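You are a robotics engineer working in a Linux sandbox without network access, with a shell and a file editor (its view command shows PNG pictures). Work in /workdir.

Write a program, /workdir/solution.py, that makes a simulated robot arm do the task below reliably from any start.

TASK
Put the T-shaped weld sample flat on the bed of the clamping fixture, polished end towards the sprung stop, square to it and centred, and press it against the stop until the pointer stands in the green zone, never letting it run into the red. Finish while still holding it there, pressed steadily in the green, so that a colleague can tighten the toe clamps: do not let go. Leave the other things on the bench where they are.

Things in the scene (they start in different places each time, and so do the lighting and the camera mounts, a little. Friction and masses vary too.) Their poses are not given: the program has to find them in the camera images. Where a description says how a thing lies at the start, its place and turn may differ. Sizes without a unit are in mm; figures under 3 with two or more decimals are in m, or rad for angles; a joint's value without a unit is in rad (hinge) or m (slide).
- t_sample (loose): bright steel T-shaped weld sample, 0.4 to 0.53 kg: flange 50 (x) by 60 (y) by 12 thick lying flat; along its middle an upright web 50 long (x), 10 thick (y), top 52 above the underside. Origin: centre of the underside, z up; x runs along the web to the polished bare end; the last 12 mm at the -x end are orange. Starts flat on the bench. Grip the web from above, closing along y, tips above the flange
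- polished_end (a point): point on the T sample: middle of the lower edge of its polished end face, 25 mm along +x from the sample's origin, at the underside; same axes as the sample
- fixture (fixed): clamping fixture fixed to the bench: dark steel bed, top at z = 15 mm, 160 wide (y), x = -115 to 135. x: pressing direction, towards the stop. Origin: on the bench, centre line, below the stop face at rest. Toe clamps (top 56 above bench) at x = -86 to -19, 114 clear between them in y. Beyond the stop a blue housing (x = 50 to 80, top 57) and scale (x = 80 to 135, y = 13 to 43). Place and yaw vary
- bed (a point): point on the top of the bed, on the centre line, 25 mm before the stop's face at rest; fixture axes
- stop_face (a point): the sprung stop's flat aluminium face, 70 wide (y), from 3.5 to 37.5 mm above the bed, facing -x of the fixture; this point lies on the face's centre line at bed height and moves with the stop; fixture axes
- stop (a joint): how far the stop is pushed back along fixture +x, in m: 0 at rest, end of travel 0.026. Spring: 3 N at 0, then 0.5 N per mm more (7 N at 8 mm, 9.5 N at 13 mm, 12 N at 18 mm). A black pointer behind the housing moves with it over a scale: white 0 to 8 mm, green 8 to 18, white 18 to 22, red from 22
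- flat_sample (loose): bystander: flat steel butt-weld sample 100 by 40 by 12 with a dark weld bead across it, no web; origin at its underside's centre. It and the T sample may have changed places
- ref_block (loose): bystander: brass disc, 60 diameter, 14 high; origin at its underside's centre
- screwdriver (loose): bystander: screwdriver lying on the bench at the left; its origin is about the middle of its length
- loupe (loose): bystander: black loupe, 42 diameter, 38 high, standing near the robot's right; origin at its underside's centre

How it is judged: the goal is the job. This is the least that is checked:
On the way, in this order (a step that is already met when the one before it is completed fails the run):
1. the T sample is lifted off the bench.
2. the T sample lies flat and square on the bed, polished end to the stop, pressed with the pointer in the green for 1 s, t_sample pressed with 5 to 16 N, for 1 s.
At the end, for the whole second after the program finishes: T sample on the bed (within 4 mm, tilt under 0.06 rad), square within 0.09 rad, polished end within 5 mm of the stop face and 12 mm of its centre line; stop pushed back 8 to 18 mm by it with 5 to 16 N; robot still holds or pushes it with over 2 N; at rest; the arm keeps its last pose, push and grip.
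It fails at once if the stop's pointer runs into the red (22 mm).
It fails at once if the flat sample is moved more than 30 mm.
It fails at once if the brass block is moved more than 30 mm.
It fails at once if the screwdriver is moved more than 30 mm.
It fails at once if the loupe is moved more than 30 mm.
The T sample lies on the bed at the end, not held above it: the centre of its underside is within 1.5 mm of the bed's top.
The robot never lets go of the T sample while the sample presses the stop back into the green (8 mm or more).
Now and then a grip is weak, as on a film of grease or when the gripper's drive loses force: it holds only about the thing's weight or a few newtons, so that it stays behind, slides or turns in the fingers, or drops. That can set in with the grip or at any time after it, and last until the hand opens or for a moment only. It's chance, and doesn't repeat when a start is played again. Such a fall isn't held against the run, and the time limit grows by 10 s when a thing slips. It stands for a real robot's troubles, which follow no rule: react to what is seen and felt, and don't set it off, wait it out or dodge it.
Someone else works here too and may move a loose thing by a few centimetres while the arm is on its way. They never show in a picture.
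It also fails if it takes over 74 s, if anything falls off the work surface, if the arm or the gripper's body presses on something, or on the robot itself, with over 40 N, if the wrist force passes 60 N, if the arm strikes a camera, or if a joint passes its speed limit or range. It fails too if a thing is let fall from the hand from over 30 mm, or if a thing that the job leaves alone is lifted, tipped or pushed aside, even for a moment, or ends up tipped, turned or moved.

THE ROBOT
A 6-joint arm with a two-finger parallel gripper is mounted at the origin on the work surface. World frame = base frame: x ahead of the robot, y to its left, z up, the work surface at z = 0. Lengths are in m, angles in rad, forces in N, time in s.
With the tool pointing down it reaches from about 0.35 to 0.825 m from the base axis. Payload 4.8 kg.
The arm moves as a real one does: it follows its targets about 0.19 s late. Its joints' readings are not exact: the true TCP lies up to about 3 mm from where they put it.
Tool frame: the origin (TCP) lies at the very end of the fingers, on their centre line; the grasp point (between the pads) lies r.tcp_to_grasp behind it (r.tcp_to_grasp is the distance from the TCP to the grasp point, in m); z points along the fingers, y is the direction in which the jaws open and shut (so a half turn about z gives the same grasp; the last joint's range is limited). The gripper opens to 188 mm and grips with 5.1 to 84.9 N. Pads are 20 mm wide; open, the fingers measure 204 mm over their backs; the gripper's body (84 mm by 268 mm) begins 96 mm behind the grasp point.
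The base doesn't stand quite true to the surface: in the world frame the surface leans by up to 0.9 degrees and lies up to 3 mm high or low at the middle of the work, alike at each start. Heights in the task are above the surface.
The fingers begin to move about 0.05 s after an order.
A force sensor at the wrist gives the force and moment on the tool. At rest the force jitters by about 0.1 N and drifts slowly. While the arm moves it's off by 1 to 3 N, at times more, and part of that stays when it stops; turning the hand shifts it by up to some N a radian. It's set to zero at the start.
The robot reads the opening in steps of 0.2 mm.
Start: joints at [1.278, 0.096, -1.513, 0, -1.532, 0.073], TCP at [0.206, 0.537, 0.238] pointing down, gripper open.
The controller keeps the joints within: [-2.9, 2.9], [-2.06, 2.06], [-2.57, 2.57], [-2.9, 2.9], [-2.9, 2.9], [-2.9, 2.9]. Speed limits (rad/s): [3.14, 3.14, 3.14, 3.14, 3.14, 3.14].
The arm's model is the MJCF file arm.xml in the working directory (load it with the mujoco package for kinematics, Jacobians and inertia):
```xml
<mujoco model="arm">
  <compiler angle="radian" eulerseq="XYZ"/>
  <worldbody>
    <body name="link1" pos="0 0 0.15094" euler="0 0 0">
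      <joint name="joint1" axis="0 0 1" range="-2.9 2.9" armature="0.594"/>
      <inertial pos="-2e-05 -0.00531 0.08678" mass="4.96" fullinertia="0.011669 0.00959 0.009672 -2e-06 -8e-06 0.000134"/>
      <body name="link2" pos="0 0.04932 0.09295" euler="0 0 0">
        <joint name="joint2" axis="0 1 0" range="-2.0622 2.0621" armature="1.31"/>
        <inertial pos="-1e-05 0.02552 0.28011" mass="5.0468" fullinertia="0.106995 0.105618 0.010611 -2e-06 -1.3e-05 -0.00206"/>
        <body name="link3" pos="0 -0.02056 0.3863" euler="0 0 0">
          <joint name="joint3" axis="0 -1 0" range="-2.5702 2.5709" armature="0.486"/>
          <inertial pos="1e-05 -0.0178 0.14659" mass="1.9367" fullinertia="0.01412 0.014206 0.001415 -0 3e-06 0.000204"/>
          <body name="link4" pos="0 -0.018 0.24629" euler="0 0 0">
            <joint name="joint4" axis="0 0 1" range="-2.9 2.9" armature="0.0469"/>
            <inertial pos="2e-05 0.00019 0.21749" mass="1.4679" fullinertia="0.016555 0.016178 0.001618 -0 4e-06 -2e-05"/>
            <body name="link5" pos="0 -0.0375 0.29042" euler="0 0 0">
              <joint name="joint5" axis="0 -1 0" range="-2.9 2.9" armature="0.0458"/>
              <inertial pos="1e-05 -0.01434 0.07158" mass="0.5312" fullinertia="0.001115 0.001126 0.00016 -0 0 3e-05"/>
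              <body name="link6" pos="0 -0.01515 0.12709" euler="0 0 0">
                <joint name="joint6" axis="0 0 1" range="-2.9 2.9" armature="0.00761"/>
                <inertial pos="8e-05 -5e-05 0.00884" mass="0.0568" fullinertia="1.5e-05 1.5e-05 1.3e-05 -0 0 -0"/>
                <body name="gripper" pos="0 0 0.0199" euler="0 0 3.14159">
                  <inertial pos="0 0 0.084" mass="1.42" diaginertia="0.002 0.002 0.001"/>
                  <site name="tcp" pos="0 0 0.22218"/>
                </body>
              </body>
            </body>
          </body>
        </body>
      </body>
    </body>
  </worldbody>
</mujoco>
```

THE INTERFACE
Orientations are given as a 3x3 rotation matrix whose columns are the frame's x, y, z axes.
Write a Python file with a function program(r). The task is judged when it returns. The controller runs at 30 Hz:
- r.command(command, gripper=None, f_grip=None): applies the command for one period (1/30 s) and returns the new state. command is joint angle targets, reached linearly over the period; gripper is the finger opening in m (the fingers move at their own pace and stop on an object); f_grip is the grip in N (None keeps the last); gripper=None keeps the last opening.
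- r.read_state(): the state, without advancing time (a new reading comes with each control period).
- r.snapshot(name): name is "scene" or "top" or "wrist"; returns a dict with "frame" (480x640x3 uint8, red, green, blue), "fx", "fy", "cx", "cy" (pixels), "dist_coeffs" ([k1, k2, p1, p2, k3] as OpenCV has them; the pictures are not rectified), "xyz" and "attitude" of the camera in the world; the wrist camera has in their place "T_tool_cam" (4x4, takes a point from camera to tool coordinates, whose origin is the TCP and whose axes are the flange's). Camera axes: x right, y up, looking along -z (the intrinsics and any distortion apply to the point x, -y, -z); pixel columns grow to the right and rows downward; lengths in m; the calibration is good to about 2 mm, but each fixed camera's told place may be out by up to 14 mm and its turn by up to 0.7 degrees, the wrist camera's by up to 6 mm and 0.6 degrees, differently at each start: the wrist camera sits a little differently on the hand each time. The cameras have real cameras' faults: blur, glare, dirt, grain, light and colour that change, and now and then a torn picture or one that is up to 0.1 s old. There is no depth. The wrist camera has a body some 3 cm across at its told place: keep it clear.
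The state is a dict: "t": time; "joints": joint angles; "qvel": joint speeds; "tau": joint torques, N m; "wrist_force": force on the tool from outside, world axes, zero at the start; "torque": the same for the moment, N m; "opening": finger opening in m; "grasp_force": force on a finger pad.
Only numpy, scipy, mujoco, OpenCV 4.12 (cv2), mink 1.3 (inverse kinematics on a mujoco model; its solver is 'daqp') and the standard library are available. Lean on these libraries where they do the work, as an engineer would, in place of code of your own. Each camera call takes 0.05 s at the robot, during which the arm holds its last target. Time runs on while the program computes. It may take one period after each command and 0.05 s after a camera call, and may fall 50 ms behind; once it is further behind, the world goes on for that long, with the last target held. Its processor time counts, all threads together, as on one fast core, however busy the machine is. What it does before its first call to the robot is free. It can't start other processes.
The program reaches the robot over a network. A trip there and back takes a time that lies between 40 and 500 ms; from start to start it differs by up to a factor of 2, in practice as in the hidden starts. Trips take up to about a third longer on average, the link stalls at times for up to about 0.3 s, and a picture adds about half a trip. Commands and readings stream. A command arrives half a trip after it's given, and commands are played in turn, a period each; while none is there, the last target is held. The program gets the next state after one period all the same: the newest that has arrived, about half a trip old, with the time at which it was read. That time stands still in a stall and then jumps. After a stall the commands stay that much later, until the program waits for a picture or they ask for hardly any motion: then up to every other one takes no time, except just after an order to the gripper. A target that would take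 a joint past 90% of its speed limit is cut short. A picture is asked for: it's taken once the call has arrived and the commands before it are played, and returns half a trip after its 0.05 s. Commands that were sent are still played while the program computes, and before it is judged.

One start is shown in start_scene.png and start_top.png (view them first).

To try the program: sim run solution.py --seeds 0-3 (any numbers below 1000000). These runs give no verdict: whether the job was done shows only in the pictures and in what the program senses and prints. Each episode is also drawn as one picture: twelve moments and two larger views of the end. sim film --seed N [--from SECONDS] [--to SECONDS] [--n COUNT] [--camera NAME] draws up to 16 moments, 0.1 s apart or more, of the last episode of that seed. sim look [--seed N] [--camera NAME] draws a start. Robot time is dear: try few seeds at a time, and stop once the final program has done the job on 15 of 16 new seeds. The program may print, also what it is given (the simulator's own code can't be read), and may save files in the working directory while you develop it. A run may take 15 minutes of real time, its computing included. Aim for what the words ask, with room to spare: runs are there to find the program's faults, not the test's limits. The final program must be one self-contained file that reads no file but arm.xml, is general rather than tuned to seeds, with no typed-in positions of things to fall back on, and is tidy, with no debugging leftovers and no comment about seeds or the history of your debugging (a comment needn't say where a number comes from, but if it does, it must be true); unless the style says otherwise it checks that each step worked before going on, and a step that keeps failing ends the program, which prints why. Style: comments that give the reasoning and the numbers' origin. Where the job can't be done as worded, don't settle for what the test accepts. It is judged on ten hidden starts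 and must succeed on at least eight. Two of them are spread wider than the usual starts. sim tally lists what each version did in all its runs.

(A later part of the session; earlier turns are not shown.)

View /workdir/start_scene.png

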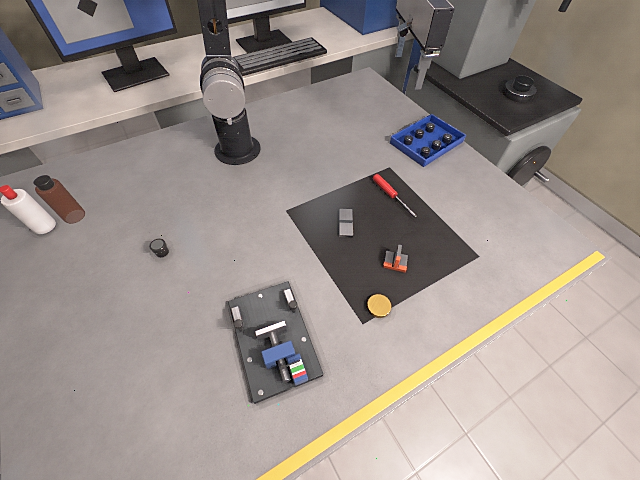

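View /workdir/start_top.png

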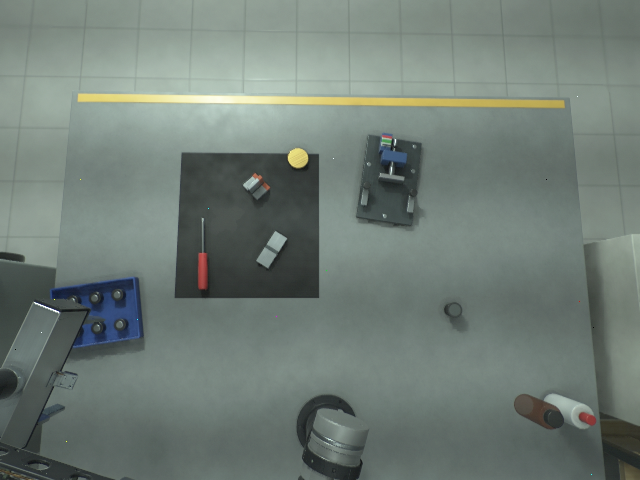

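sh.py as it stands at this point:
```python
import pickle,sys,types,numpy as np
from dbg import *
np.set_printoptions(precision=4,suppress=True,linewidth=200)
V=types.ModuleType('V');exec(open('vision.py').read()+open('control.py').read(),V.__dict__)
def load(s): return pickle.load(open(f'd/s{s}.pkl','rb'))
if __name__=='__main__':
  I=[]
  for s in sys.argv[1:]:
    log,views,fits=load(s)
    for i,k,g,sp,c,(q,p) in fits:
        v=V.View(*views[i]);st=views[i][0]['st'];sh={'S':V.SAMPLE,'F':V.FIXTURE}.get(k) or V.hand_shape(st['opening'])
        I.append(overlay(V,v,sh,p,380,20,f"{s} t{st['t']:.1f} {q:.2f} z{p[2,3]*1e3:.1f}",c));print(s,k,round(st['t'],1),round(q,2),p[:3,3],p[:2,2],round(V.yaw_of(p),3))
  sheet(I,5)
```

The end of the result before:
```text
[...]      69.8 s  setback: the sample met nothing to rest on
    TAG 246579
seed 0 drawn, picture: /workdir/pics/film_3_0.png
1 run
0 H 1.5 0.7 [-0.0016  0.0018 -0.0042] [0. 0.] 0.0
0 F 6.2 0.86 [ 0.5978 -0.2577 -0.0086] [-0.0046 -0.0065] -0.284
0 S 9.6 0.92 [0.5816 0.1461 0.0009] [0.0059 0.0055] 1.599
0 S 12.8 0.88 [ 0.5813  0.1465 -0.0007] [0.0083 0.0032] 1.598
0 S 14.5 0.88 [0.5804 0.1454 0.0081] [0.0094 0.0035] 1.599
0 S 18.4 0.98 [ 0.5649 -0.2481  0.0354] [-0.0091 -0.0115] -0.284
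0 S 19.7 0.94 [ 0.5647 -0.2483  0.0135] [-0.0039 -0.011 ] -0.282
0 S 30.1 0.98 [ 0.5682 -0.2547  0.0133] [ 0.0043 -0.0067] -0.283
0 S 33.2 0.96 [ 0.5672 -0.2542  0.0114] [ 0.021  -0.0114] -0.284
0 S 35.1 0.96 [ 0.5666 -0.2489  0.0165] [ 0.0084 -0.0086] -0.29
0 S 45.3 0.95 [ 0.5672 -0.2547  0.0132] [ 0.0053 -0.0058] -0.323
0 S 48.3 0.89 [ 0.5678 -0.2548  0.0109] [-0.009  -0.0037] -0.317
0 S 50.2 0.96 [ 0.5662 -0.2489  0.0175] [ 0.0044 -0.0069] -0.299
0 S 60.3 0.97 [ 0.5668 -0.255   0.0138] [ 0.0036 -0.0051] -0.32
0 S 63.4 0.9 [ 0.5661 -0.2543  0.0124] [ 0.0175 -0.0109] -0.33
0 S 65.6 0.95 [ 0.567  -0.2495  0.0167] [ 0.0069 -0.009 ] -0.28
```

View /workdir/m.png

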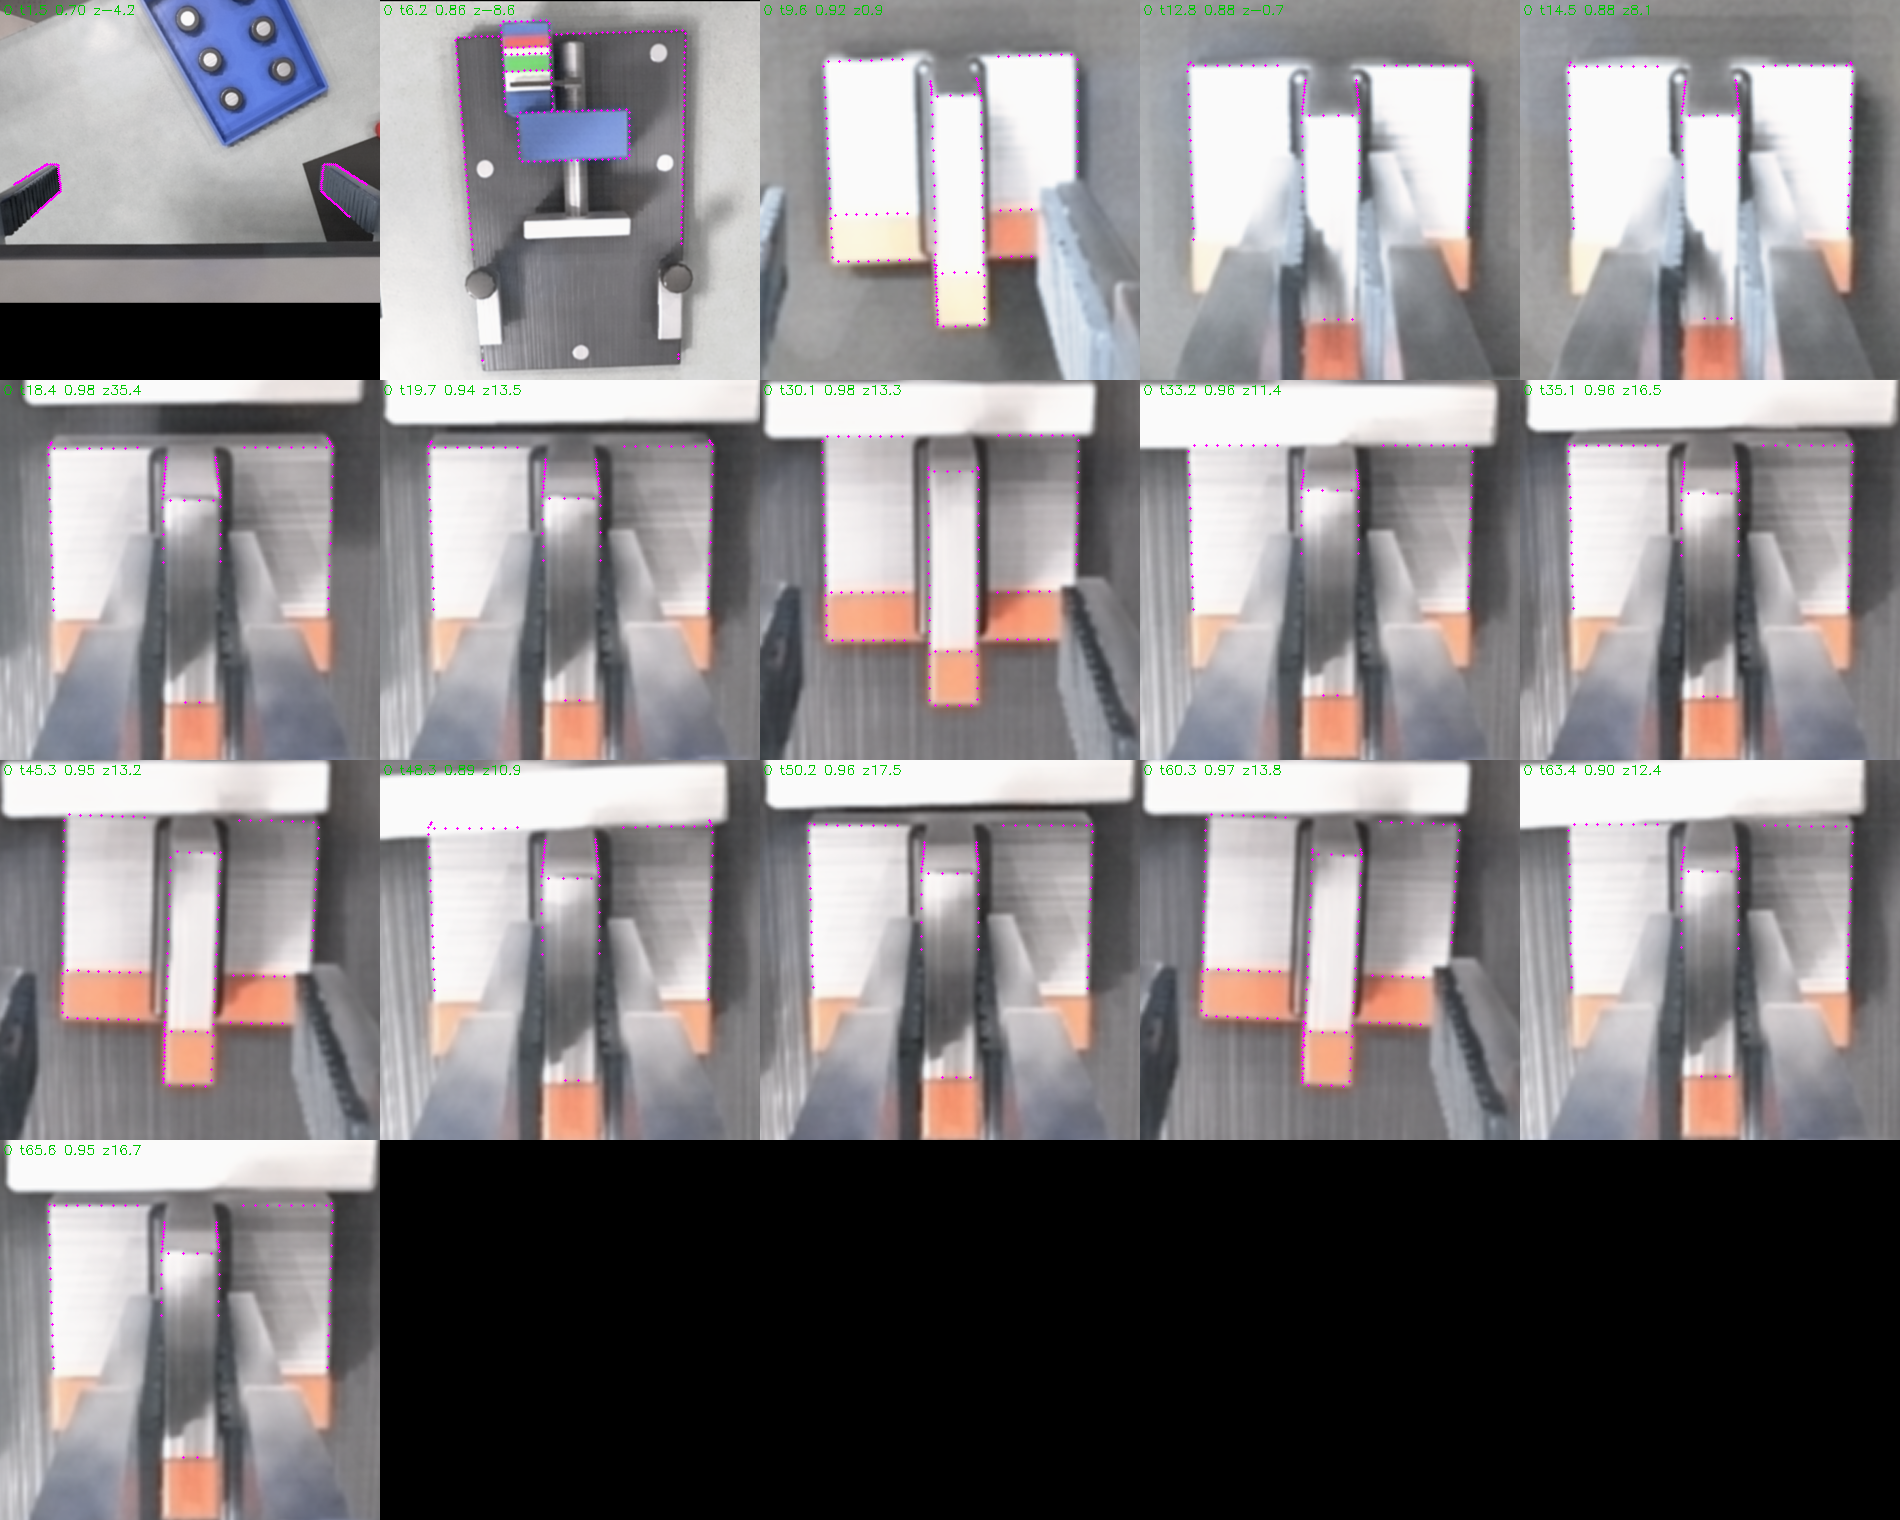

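```bash
cd /workdir; cat > lg.py <<'E'
from sh import *
import mujoco
m=mujoco.MjModel.from_xml_path('arm.xml');d=mujoco.MjData(m)
def fk(q):
    d.qpos[:]=q;mujoco.mj_kinematics(m,d);T=np.eye(4);T[:3,3]=d.site_xpos[0];T[:3,:3]=d.site_xmat.reshape(3,3);return V.relative(V.BENCH,T)
if __name__=='__main__':
  log=load(sys.argv[1])[0]
  for q,k,st in log[::int(sys.argv[4])]:
    if float(sys.argv[2])<st['t']<float(sys.argv[3]):
        T=fk(st['joints']);print('%.2f'%st['t'],(fk(q)[:3,3]*1e3).round(1),(T[:3,3]*1e3).round(1),(-T[:2,2]).round(3),st['wrist_force'].round(1),st['torque'].round(2),round(st['opening']*1e3,1),round(st['grasp_force']))
E
python lg.py 0 11 27 4
```

```text
11.02 [581.6 146.1  35.2] [582.8 146.5  58.1] [-0.002 -0.   ] [-2.1 -0.3 -1.4] [-0.01  0.1   0.01] 46.1 0
11.15 [581.6 146.1  28.8] [582.2 146.2  50.7] [-0.001 -0.   ] [-3.1 -0.  -1.9] [-0.02  0.13  0.  ] 46.1 0
11.28 [581.6 146.1  24.9] [581.9 146.1  42.7] [-0.  0.] [-3.1 -0.1 -1.6] [-0.01  0.11  0.01] 46.1 0
11.42 [581.6 146.1  24. ] [581.7 146.   35.1] [-0.  0.] [-2.5 -0.7 -2.5] [ 0.    0.12 -0.01] 46.1 0
11.54 [581.6 146.1  24. ] [581.6 146.   29.5] [0. 0.] [-2.3 -0.2 -2.2] [-0.01  0.1  -0.  ] 46.1 0
11.68 [581.6 146.1  24. ] [581.6 146.   25.7] [0. 0.] [-2.4 -0.2 -1.3] [-0.01  0.1   0.01] 46.1 0
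11.82 [581.6 146.1  24. ] [581.7 146.   24.5] [-0.  0.] [-2.2 -0.1 -1.6] [-0.    0.12 -0.01] 46.1 0
11.95 [581.6 146.1  24. ] [581.7 146.   24.2] [-0.  0.] [-1.9 -0.  -1.7] [-0.01  0.09  0.  ] 46.1 0
12.07 [581.6 146.1  24. ] [581.7 146.   24.1] [-0.  0.] [-2.   0.1 -1.7] [-0.01  0.09 -0.01] 46.1 0
12.21 [581.6 146.1  24. ] [581.7 146.   24.1] [-0.  0.] [-2.2 -0.  -1.5] [-0.01  0.09 -0.  ] 25.5 0
12.35 [581.6 146.1  24. ] [582.3 146.1  24.2] [-0.002 -0.   ] [-1.5  0.4  0. ] [ 0.03  0.14 -0.  ] 9.6 60
12.98 [581.6 146.1  24.7] [582.2 146.1  24.2] [-0.002 -0.   ] [-1.8  0.3 -0. ] [-0.02  0.12  0.01] 9.6 60
13.12 [581.6 146.1  29.3] [582.2 146.1  24.2] [-0.002 -0.   ] [-1.6  0.3 -0.1] [-0.02  0.1   0.  ] 9.6 60
13.25 [581.6 146.1  34.5] [582.3 146.1  24.2] [-0.002 -0.   ] [-1.6  0.3 -0.1] [-0.   0.1 -0. ] 9.6 60
13.40 [581.6 146.1  36. ] [582.2 146.1  24.2] [-0.002 -0.   ] [-1.1  0.5 -0.4] [ 0.04 -0.01  0.  ] 9.6 60
13.53 [581.6 146.1  36. ] [578.9 145.1  24.3] [0.007 0.002] [-2.4  0.7 -5.7] [ 0.02  0.02 -0.01] 9.6 60
13.66 [581.6 146.1  36. ] [575.2 143.9  28.5] [0.016 0.005] [-5.3 -1.3 -5.4] [-0.14  0.5   0.01] 9.6 60
13.78 [581.6 146.1  36. ] [579.5 145.3  32.8] [0.005 0.002] [-2.2 -0.  -5.2] [-0.01  0.07  0.01] 9.6 60
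13.93 [581.6 146.1  36. ] [582.4 146.3  34.7] [-0.002 -0.001] [-2.5  0.1 -5.6] [0.01 0.08 0.  ] 9.6 60
14.05 [581.6 146.1  36. ] [581.8 146.1  35.3] [-0.001 -0.   ] [-2.9  0.6 -5.9] [-0.01  0.13 -0.  ] 9.6 60
14.69 [581.6 146.1  36.5] [581.4 146.   36. ] [0.001 0.   ] [-2.7  0.2 -5.9] [-0.    0.12 -0.  ] 9.6 60
14.82 [581.6 146.1  48.7] [581.4 146.   36. ] [0. 0.] [-2.7  0.2 -5.8] [-0.01  0.11  0.  ] 9.6 60
14.96 [581.6 146.1  71. ] [581.4 146.   36.1] [0. 0.] [-2.7  0.3 -6.1] [-0.01  0.12  0.02] 9.6 60
15.09 [581.6 146.1  91.6] [581.  145.9  39.4] [0.002 0.   ] [-3.1  0.5 -6.9] [-0.02  0.13 -0.01] 9.6 60
15.22 [581.6 146.1 100. ] [580.9 146.   51.6] [0.002 0.   ] [-2.2 -0.1 -7.2] [-0.05  0.11 -0.  ] 9.6 60
15.36 [581.3 139.4 100. ] [581.7 146.3  73.2] [ 0. -0.] [-2.1 -0.6 -6.4] [-0.02  0.1  -0.01] 9.6 60
15.47 [580.5 119.6 100. ] [582.3 146.5  89. ] [-0.002 -0.001] [-2.6 -0.1 -4.6] [-0.01  0.13  0.  ] 9.6 60
15.62 [579.2  88.2 100. ] [581.6 145.6  97.6] [-0.001 -0.001] [-1.2  1.4 -5.4] [ 0.14  0.11 -0.  ] 9.6 60
15.74 [577.5  47.2 100. ] [581.9 138.1 101. ] [-0.    -0.001] [-1.3  1.5 -4.8] [0.12 0.18 0.01] 9.6 60
15.88 [575.6  -0.5 100. ] [584.7 118.3 102.9] [-0.009 -0.003] [ 2.2  2.6 -6.8] [ 0.25 -0.31  0.02] 9.6 60
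16.03 [573.5 -51.7 100. ] [582.4  82.3 103.1] [-0.006 -0.002] [ 0.5  0.9 -5.4] [0.1  0.05 0.01] 9.6 60
16.16 [ 571.4 -102.8  100. ] [580.8  43.7 103.2] [-0.005 -0.001] [ 0.2  0.4 -5.6] [0.07 0.04 0.02] 9.6 60
16.29 [ 569.4 -150.5  100. ] [579.3  -3.5 103.2] [-0.005 -0.001] [ 2.6 -2.1 -5.8] [ 0.01 -0.01 -0.  ] 9.6 60
16.40 [ 567.7 -191.5  100. ] [577.7 -44.4 103.2] [-0.006 -0.001] [ 0.5 -2.5 -5. ] [-0.06 -0.09 -0.01] 9.6 60
16.56 [ 566.5 -222.9  100. ] [ 570.6 -103.7  103.5] [ 0.001 -0.001] [-1.5 -2.8 -5.3] [-0.05  0.49 -0.02] 9.6 60
16.69 [ 565.6 -242.7  100. ] [ 569.7 -151.2  103.8] [-0.006  0.005] [ 1.4 -6.9 -6. ] [-0.74 -0.01 -0.06] 9.6 60
16.82 [ 565.4 -249.4  100. ] [ 568.4 -180.9  103.7] [-0.005  0.   ] [ 4.8 -3.3 -4.6] [-0.27 -0.08 -0.06] 9.6 60
16.97 [ 565.4 -249.4   91.8] [ 566.1 -212.6  103.7] [-0.002 -0.001] [ 4.1 -4.8 -5.8] [-0.03 -0.19 -0.06] 9.6 60
17.09 [ 565.4 -249.4   74.4] [ 563.4 -238.9  103.8] [-0.002  0.002] [  3.4 -10.5  -5.1] [-0.8   0.06 -0.07] 9.6 60
17.23 [ 565.4 -249.4   62.7] [ 563.5 -248.7  103.1] [-0.003  0.001] [ 3.7 -8.8 -5.2] [-0.67  0.02 -0.07] 9.6 60
17.36 [ 565.4 -249.4   62.1] [ 564.2 -250.1   96.6] [-0.    -0.001] [ 2.4 -5.5 -5.6] [-0.07  0.09 -0.07] 9.6 60
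17.49 [ 565.4 -249.4   62.1] [ 569.4 -252.    82.4] [-0.011  0.004] [ 7.3 -6.8 -7.5] [-0.38 -0.52 -0.07] 9.6 60
17.62 [ 565.4 -249.4   62.1] [ 564.6 -250.3   68.5] [ 0.001 -0.001] [ 4.1 -5.  -8.2] [-0.24 -0.08 -0.07] 9.6 60
17.76 [ 565.4 -249.4   62.1] [ 564.2 -250.1   64.1] [ 0.002 -0.001] [ 3.8 -5.6 -6.3] [-0.22 -0.13 -0.07] 9.6 60
17.89 [ 565.4 -249.4   62.1] [ 564.7 -250.3   63. ] [ 0.001 -0.001] [ 4.  -5.1 -6.1] [-0.21 -0.1  -0.06] 9.6 60
18.48 [ 565.4 -249.4   61.6] [ 565.4 -249.2   62.1] [-0. -0.] [ 4.2 -5.9 -5.9] [-0.23 -0.12 -0.08] 9.6 60
18.61 [ 565.4 -249.4   51.1] [ 565.4 -249.2   62.1] [-0. -0.] [ 4.1 -5.9 -5.7] [-0.22 -0.1  -0.07] 9.6 60
18.75 [ 565.4 -249.4   40.7] [ 565.4 -249.2   62.1] [-0. -0.] [ 4.2 -5.8 -5.6] [-0.22 -0.11 -0.06] 9.6 60
18.88 [ 565.4 -249.4   40.1] [ 565.8 -249.5   59.2] [-0.001  0.   ] [ 4.7 -5.7 -4.8] [-0.22 -0.14 -0.07] 9.6 60
19.02 [ 565.4 -249.4   40.1] [ 565.3 -249.4   49.4] [0. 0.] [ 4.1 -6.6 -6.7] [-0.23 -0.12 -0.07] 9.6 60
19.15 [ 565.4 -249.4   40.1] [ 564.9 -249.3   42.4] [ 0.001 -0.   ] [ 3.9 -6.1 -6.4] [-0.22 -0.11 -0.06] 9.6 60
19.28 [ 565.4 -249.4   40.1] [ 565.3 -249.4   40.8] [0. 0.] [ 3.9 -5.6 -6.1] [-0.23 -0.11 -0.07] 9.6 60
19.91 [ 565.4 -249.4   40.1] [ 565.4 -249.4   40.2] [-0.  0.] [ 4.1 -5.6 -5.9] [-0.21 -0.1  -0.05] 9.6 60
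20.03 [ 565.6 -249.5   40.1] [ 565.4 -249.4   40.2] [-0.  0.] [ 4.2 -5.6 -5.9] [-0.21 -0.1  -0.06] 9.6 60
20.17 [ 567.  -249.9   39.9] [ 565.4 -249.4   40.2] [0. 0.] [ 4.1 -5.5 -5.8] [-0.21 -0.12 -0.07] 9.6 60
20.31 [ 567.  -249.9   39.4] [ 565.4 -249.4   40.1] [0. 0.] [ 4.1 -5.4 -5.7] [-0.21 -0.12 -0.07] 9.6 60
20.44 [ 567.  -249.9   38.8] [ 564.9 -249.2   38.7] [ 0.002 -0.001] [ 4.3 -5.5 -6. ] [-0.22 -0.1  -0.06] 9.6 60
20.57 [ 567.  -249.9   38.3] [ 565.1 -249.3   38.5] [ 0.003 -0.001] [ 4.1 -5.6 -1.3] [-0.26  0.14 -0.1 ] 9.6 60
20.71 [ 567.  -249.9   37.8] [ 565.5 -249.5   38.5] [ 0.003 -0.   ] [ 3.7 -5.5 -1.7] [-0.26  0.24 -0.1 ] 9.6 60
20.83 [ 567.  -249.9   37.2] [ 565.9 -249.6   38.5] [ 0.002 -0.   ] [ 3.1 -5.4 -0.3] [-0.21  0.32 -0.09] 9.6 60
20.97 [ 567.  -249.9   36.7] [ 566.6 -249.9   38.5] [0.001 0.   ] [ 3.1 -5.5  0.4] [-0.22  0.39 -0.11] 9.6 60
21.12 [ 567.  -249.9   36.2] [ 567.  -250.1   38.4] [0.    0.001] [ 2.6 -5.   3.1] [-0.17  0.56 -0.1 ] 9.6 60
21.25 [ 567.  -249.9   35.6] [ 567.3 -250.3   38.4] [-0.     0.001] [ 2.2 -4.8  6.3] [-0.09  0.71 -0.1 ] 9.6 60
21.38 [ 567.  -249.9   35.1] [ 567.5 -250.4   38.4] [-0.001  0.001] [ 1.6 -4.6  8.3] [-0.04  0.83 -0.1 ] 9.6 60
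21.50 [ 567.  -249.9   34.6] [ 567.7 -250.4   38.4] [-0.001  0.001] [ 1.4 -4.3  9.7] [ 0.    0.93 -0.09] 9.6 60
21.63 [ 567.  -249.9   34. ] [ 567.8 -250.5   38.3] [-0.001  0.001] [ 1.1 -4.2 11.4] [ 0.04  1.04 -0.09] 9.6 60
21.77 [ 567.  -249.9   33.5] [ 568.  -250.6   38.3] [-0.002  0.002] [ 0.8 -3.9 13.4] [ 0.1   1.17 -0.09] 9.6 60
21.90 [ 567.  -249.9   33. ] [ 568.1 -250.7   38.3] [-0.002  0.002] [ 0.3 -3.7 15.3] [ 0.15  1.27 -0.09] 9.6 60
22.04 [ 567.  -249.9   32.4] [ 568.3 -250.8   38.3] [-0.002  0.002] [-0.1 -3.5 17.3] [ 0.21  1.4  -0.09] 9.6 60
22.18 [ 567.  -249.9   31.9] [ 568.5 -250.8   38.2] [-0.003  0.002] [-0.6 -3.4 19.1] [ 0.26  1.5  -0.09] 9.6 60
22.31 [ 567.  -249.9   31.4] [ 568.6 -250.9   38.3] [-0.003  0.002] [-0.9 -3.1 20.9] [ 0.3   1.58 -0.09] 9.6 60
22.44 [ 567.  -249.9   30.8] [ 568.8 -251.    38.2] [-0.003  0.003] [-1.1 -2.7 22.7] [ 0.4   1.68 -0.09] 9.6 60
22.57 [ 567.  -249.9   30.3] [ 569.  -251.1   38.2] [-0.004  0.003] [-1.6 -2.4 24.6] [ 0.5   1.77 -0.08] 9.6 60
22.70 [ 567.  -249.9   29.8] [ 569.  -251.1   38.2] [-0.003  0.004] [-2.3 -2.2 26.1] [ 0.62  1.93 -0.13] 9.6 60
22.84 [ 567.  -249.9   29.2] [ 569.  -251.1   38.2] [-0.003  0.004] [-3.1 -1.7 28.2] [ 0.75  2.11 -0.15] 9.6 60
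22.97 [ 567.  -249.9   28.7] [ 569.6 -251.5   38.2] [-0.003  0.006] [-2.6 -2.4 28.7] [ 0.77  1.97 -0.09] 9.6 60
23.11 [ 567.  -249.9   28.2] [ 569.9 -251.6   38.2] [-0.003  0.009] [-3.  -2.8 30.3] [ 0.8   2.07 -0.09] 9.6 60
23.24 [ 567.  -249.9   27.6] [ 569.9 -251.6   38.2] [-0.003  0.009] [-3.8 -2.3 32.5] [ 0.94  2.24 -0.09] 9.6 60
23.37 [ 567.  -249.9   27.1] [ 569.9 -251.7   38.2] [-0.003  0.009] [-4.4 -1.8 34.6] [ 1.03  2.39 -0.1 ] 9.6 60
23.51 [ 567.  -249.9   26.6] [ 569.9 -251.6   38.1] [-0.002  0.009] [-5.3 -1.4 36.7] [ 1.12  2.59 -0.1 ] 9.6 60
23.65 [ 567.  -249.9   26. ] [ 570.6 -252.    38.1] [-0.004  0.01 ] [-4.2 -2.2 37.4] [ 1.06  2.36 -0.07] 9.6 60
23.77 [ 567.  -249.9   25.5] [ 570.7 -252.    38.1] [-0.004  0.01 ] [-5.3 -1.6 39.9] [ 1.14  2.59 -0.1 ] 9.6 60
23.91 [ 567.  -249.9   25. ] [ 570.7 -252.    38.1] [-0.004  0.01 ] [-6.  -1.4 41.9] [ 1.24  2.77 -0.09] 9.6 60
24.04 [ 567.  -249.9   25. ] [ 570.7 -252.1   38.1] [-0.004  0.011] [-7.  -0.9 43.9] [ 1.3   2.95 -0.09] 9.6 60
24.06 [ 567.  -249.9   25. ] [ 570.7 -252.    38.1] [-0.004  0.01 ] [-7.  -0.9 44.1] [ 1.31  2.98 -0.1 ] 9.6 60
24.31 [ 567.  -249.9   25. ] [ 571.5 -252.5   38.1] [-0.006  0.012] [-6.  -1.3 45.9] [ 1.27  2.87 -0.07] 9.6 60
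24.44 [ 567.  -249.9   25. ] [ 571.5 -252.4   38.1] [-0.006  0.012] [-6.  -1.2 46.2] [ 1.28  2.87 -0.08] 9.6 60
24.58 [ 567.  -249.9   25. ] [ 571.5 -252.4   38.1] [-0.006  0.012] [-5.9 -1.2 46.2] [ 1.27  2.87 -0.08] 9.6 60
24.71 [ 567.  -249.9   25. ] [ 571.5 -252.5   38.1] [-0.006  0.012] [-6.  -1.2 46.2] [ 1.28  2.87 -0.08] 9.6 60
24.84 [ 567.  -249.9   25. ] [ 571.5 -252.5   38.1] [-0.006  0.012] [-5.9 -1.1 46.3] [ 1.28  2.87 -0.08] 9.6 60
24.96 [ 567.  -249.9   25. ] [ 571.5 -252.5   38.1] [-0.006  0.012] [-6.2 -1.2 46.2] [ 1.27  2.88 -0.08] 9.6 60
25.12 [ 567.  -249.9   25. ] [ 571.5 -252.4   38.1] [-0.006  0.012] [-6.1 -1.3 46.3] [ 1.27  2.86 -0.08] 9.6 60
25.24 [ 567.  -249.9   25. ] [ 571.5 -252.5   38.1] [-0.006  0.012] [-6.1 -1.2 46.3] [ 1.28  2.87 -0.07] 9.6 60
25.37 [ 567.  -249.9   25. ] [ 571.5 -252.4   38.1] [-0.006  0.012] [-6.1 -1.2 46.2] [ 1.27  2.87 -0.08] 9.6 60
25.52 [ 567.  -249.9   25. ] [ 571.5 -252.4   38.1] [-0.006  0.012] [-6.  -1.1 46.1] [ 1.29  2.86 -0.08] 9.6 60
25.64 [ 566.9 -249.8   25. ] [ 571.5 -252.5   38.1] [-0.006  0.012] [-6.1 -1.1 46.1] [ 1.28  2.86 -0.08] 9.6 60
25.76 [ 564.1 -249.    25.2] [ 571.5 -252.5   38.1] [-0.006  0.012] [-6.  -1.1 46.2] [ 1.27  2.88 -0.07] 9.6 60
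25.91 [ 561.3 -248.2   25.4] [ 571.5 -252.4   38.1] [-0.006  0.012] [-6.1 -1.2 46.2] [ 1.27  2.87 -0.08] 9.6 60
26.05 [ 561.2 -248.1   25.5] [ 571.5 -252.5   38.1] [-0.006  0.012] [-6.5 -1.  46.6] [ 1.32  2.98 -0.08] 9.6 60
26.18 [ 561.2 -248.1   25.5] [ 571.5 -252.4   38.1] [-0.009  0.013] [-2.9 -2.7 45. ] [ 1.01  2.21 -0.09] 9.6 60
26.30 [ 561.2 -248.1   25.5] [ 571.6 -252.5   38.1] [-0.013  0.014] [-0.3 -3.9 41.6] [ 0.7   1.58 -0.07] 9.6 60
26.45 [ 561.2 -248.1   25.5] [ 571.6 -252.5   38.1] [-0.015  0.015] [ 0.4 -4.5 40.6] [ 0.6   1.36 -0.07] 9.6 60
26.57 [ 561.2 -248.1   25.5] [ 571.6 -252.5   38.1] [-0.015  0.015] [ 0.5 -4.6 40.4] [ 0.59  1.32 -0.06] 9.6 60
26.71 [ 561.2 -248.1   25.5] [ 571.6 -252.5   38.1] [-0.015  0.015] [ 0.6 -4.7 40.2] [ 0.58  1.33 -0.08] 9.6 60
26.84 [ 561.2 -248.1   25.5] [ 571.6 -252.5   38.1] [-0.015  0.015] [ 0.5 -4.7 40.3] [ 0.58  1.32 -0.09] 9.6 60
26.92 [ 561.2 -248.1   25.5] [ 571.7 -252.5   38.1] [-0.015  0.015] [ 0.6 -4.7 40.2] [ 0.58  1.33 -0.07] 9.6 60
26.92 [ 561.2 -248.1   25.5] [ 571.7 -252.5   38.1] [-0.015  0.015] [ 0.6 -4.7 40.2] [ 0.58  1.33 -0.07] 9.6 60
```

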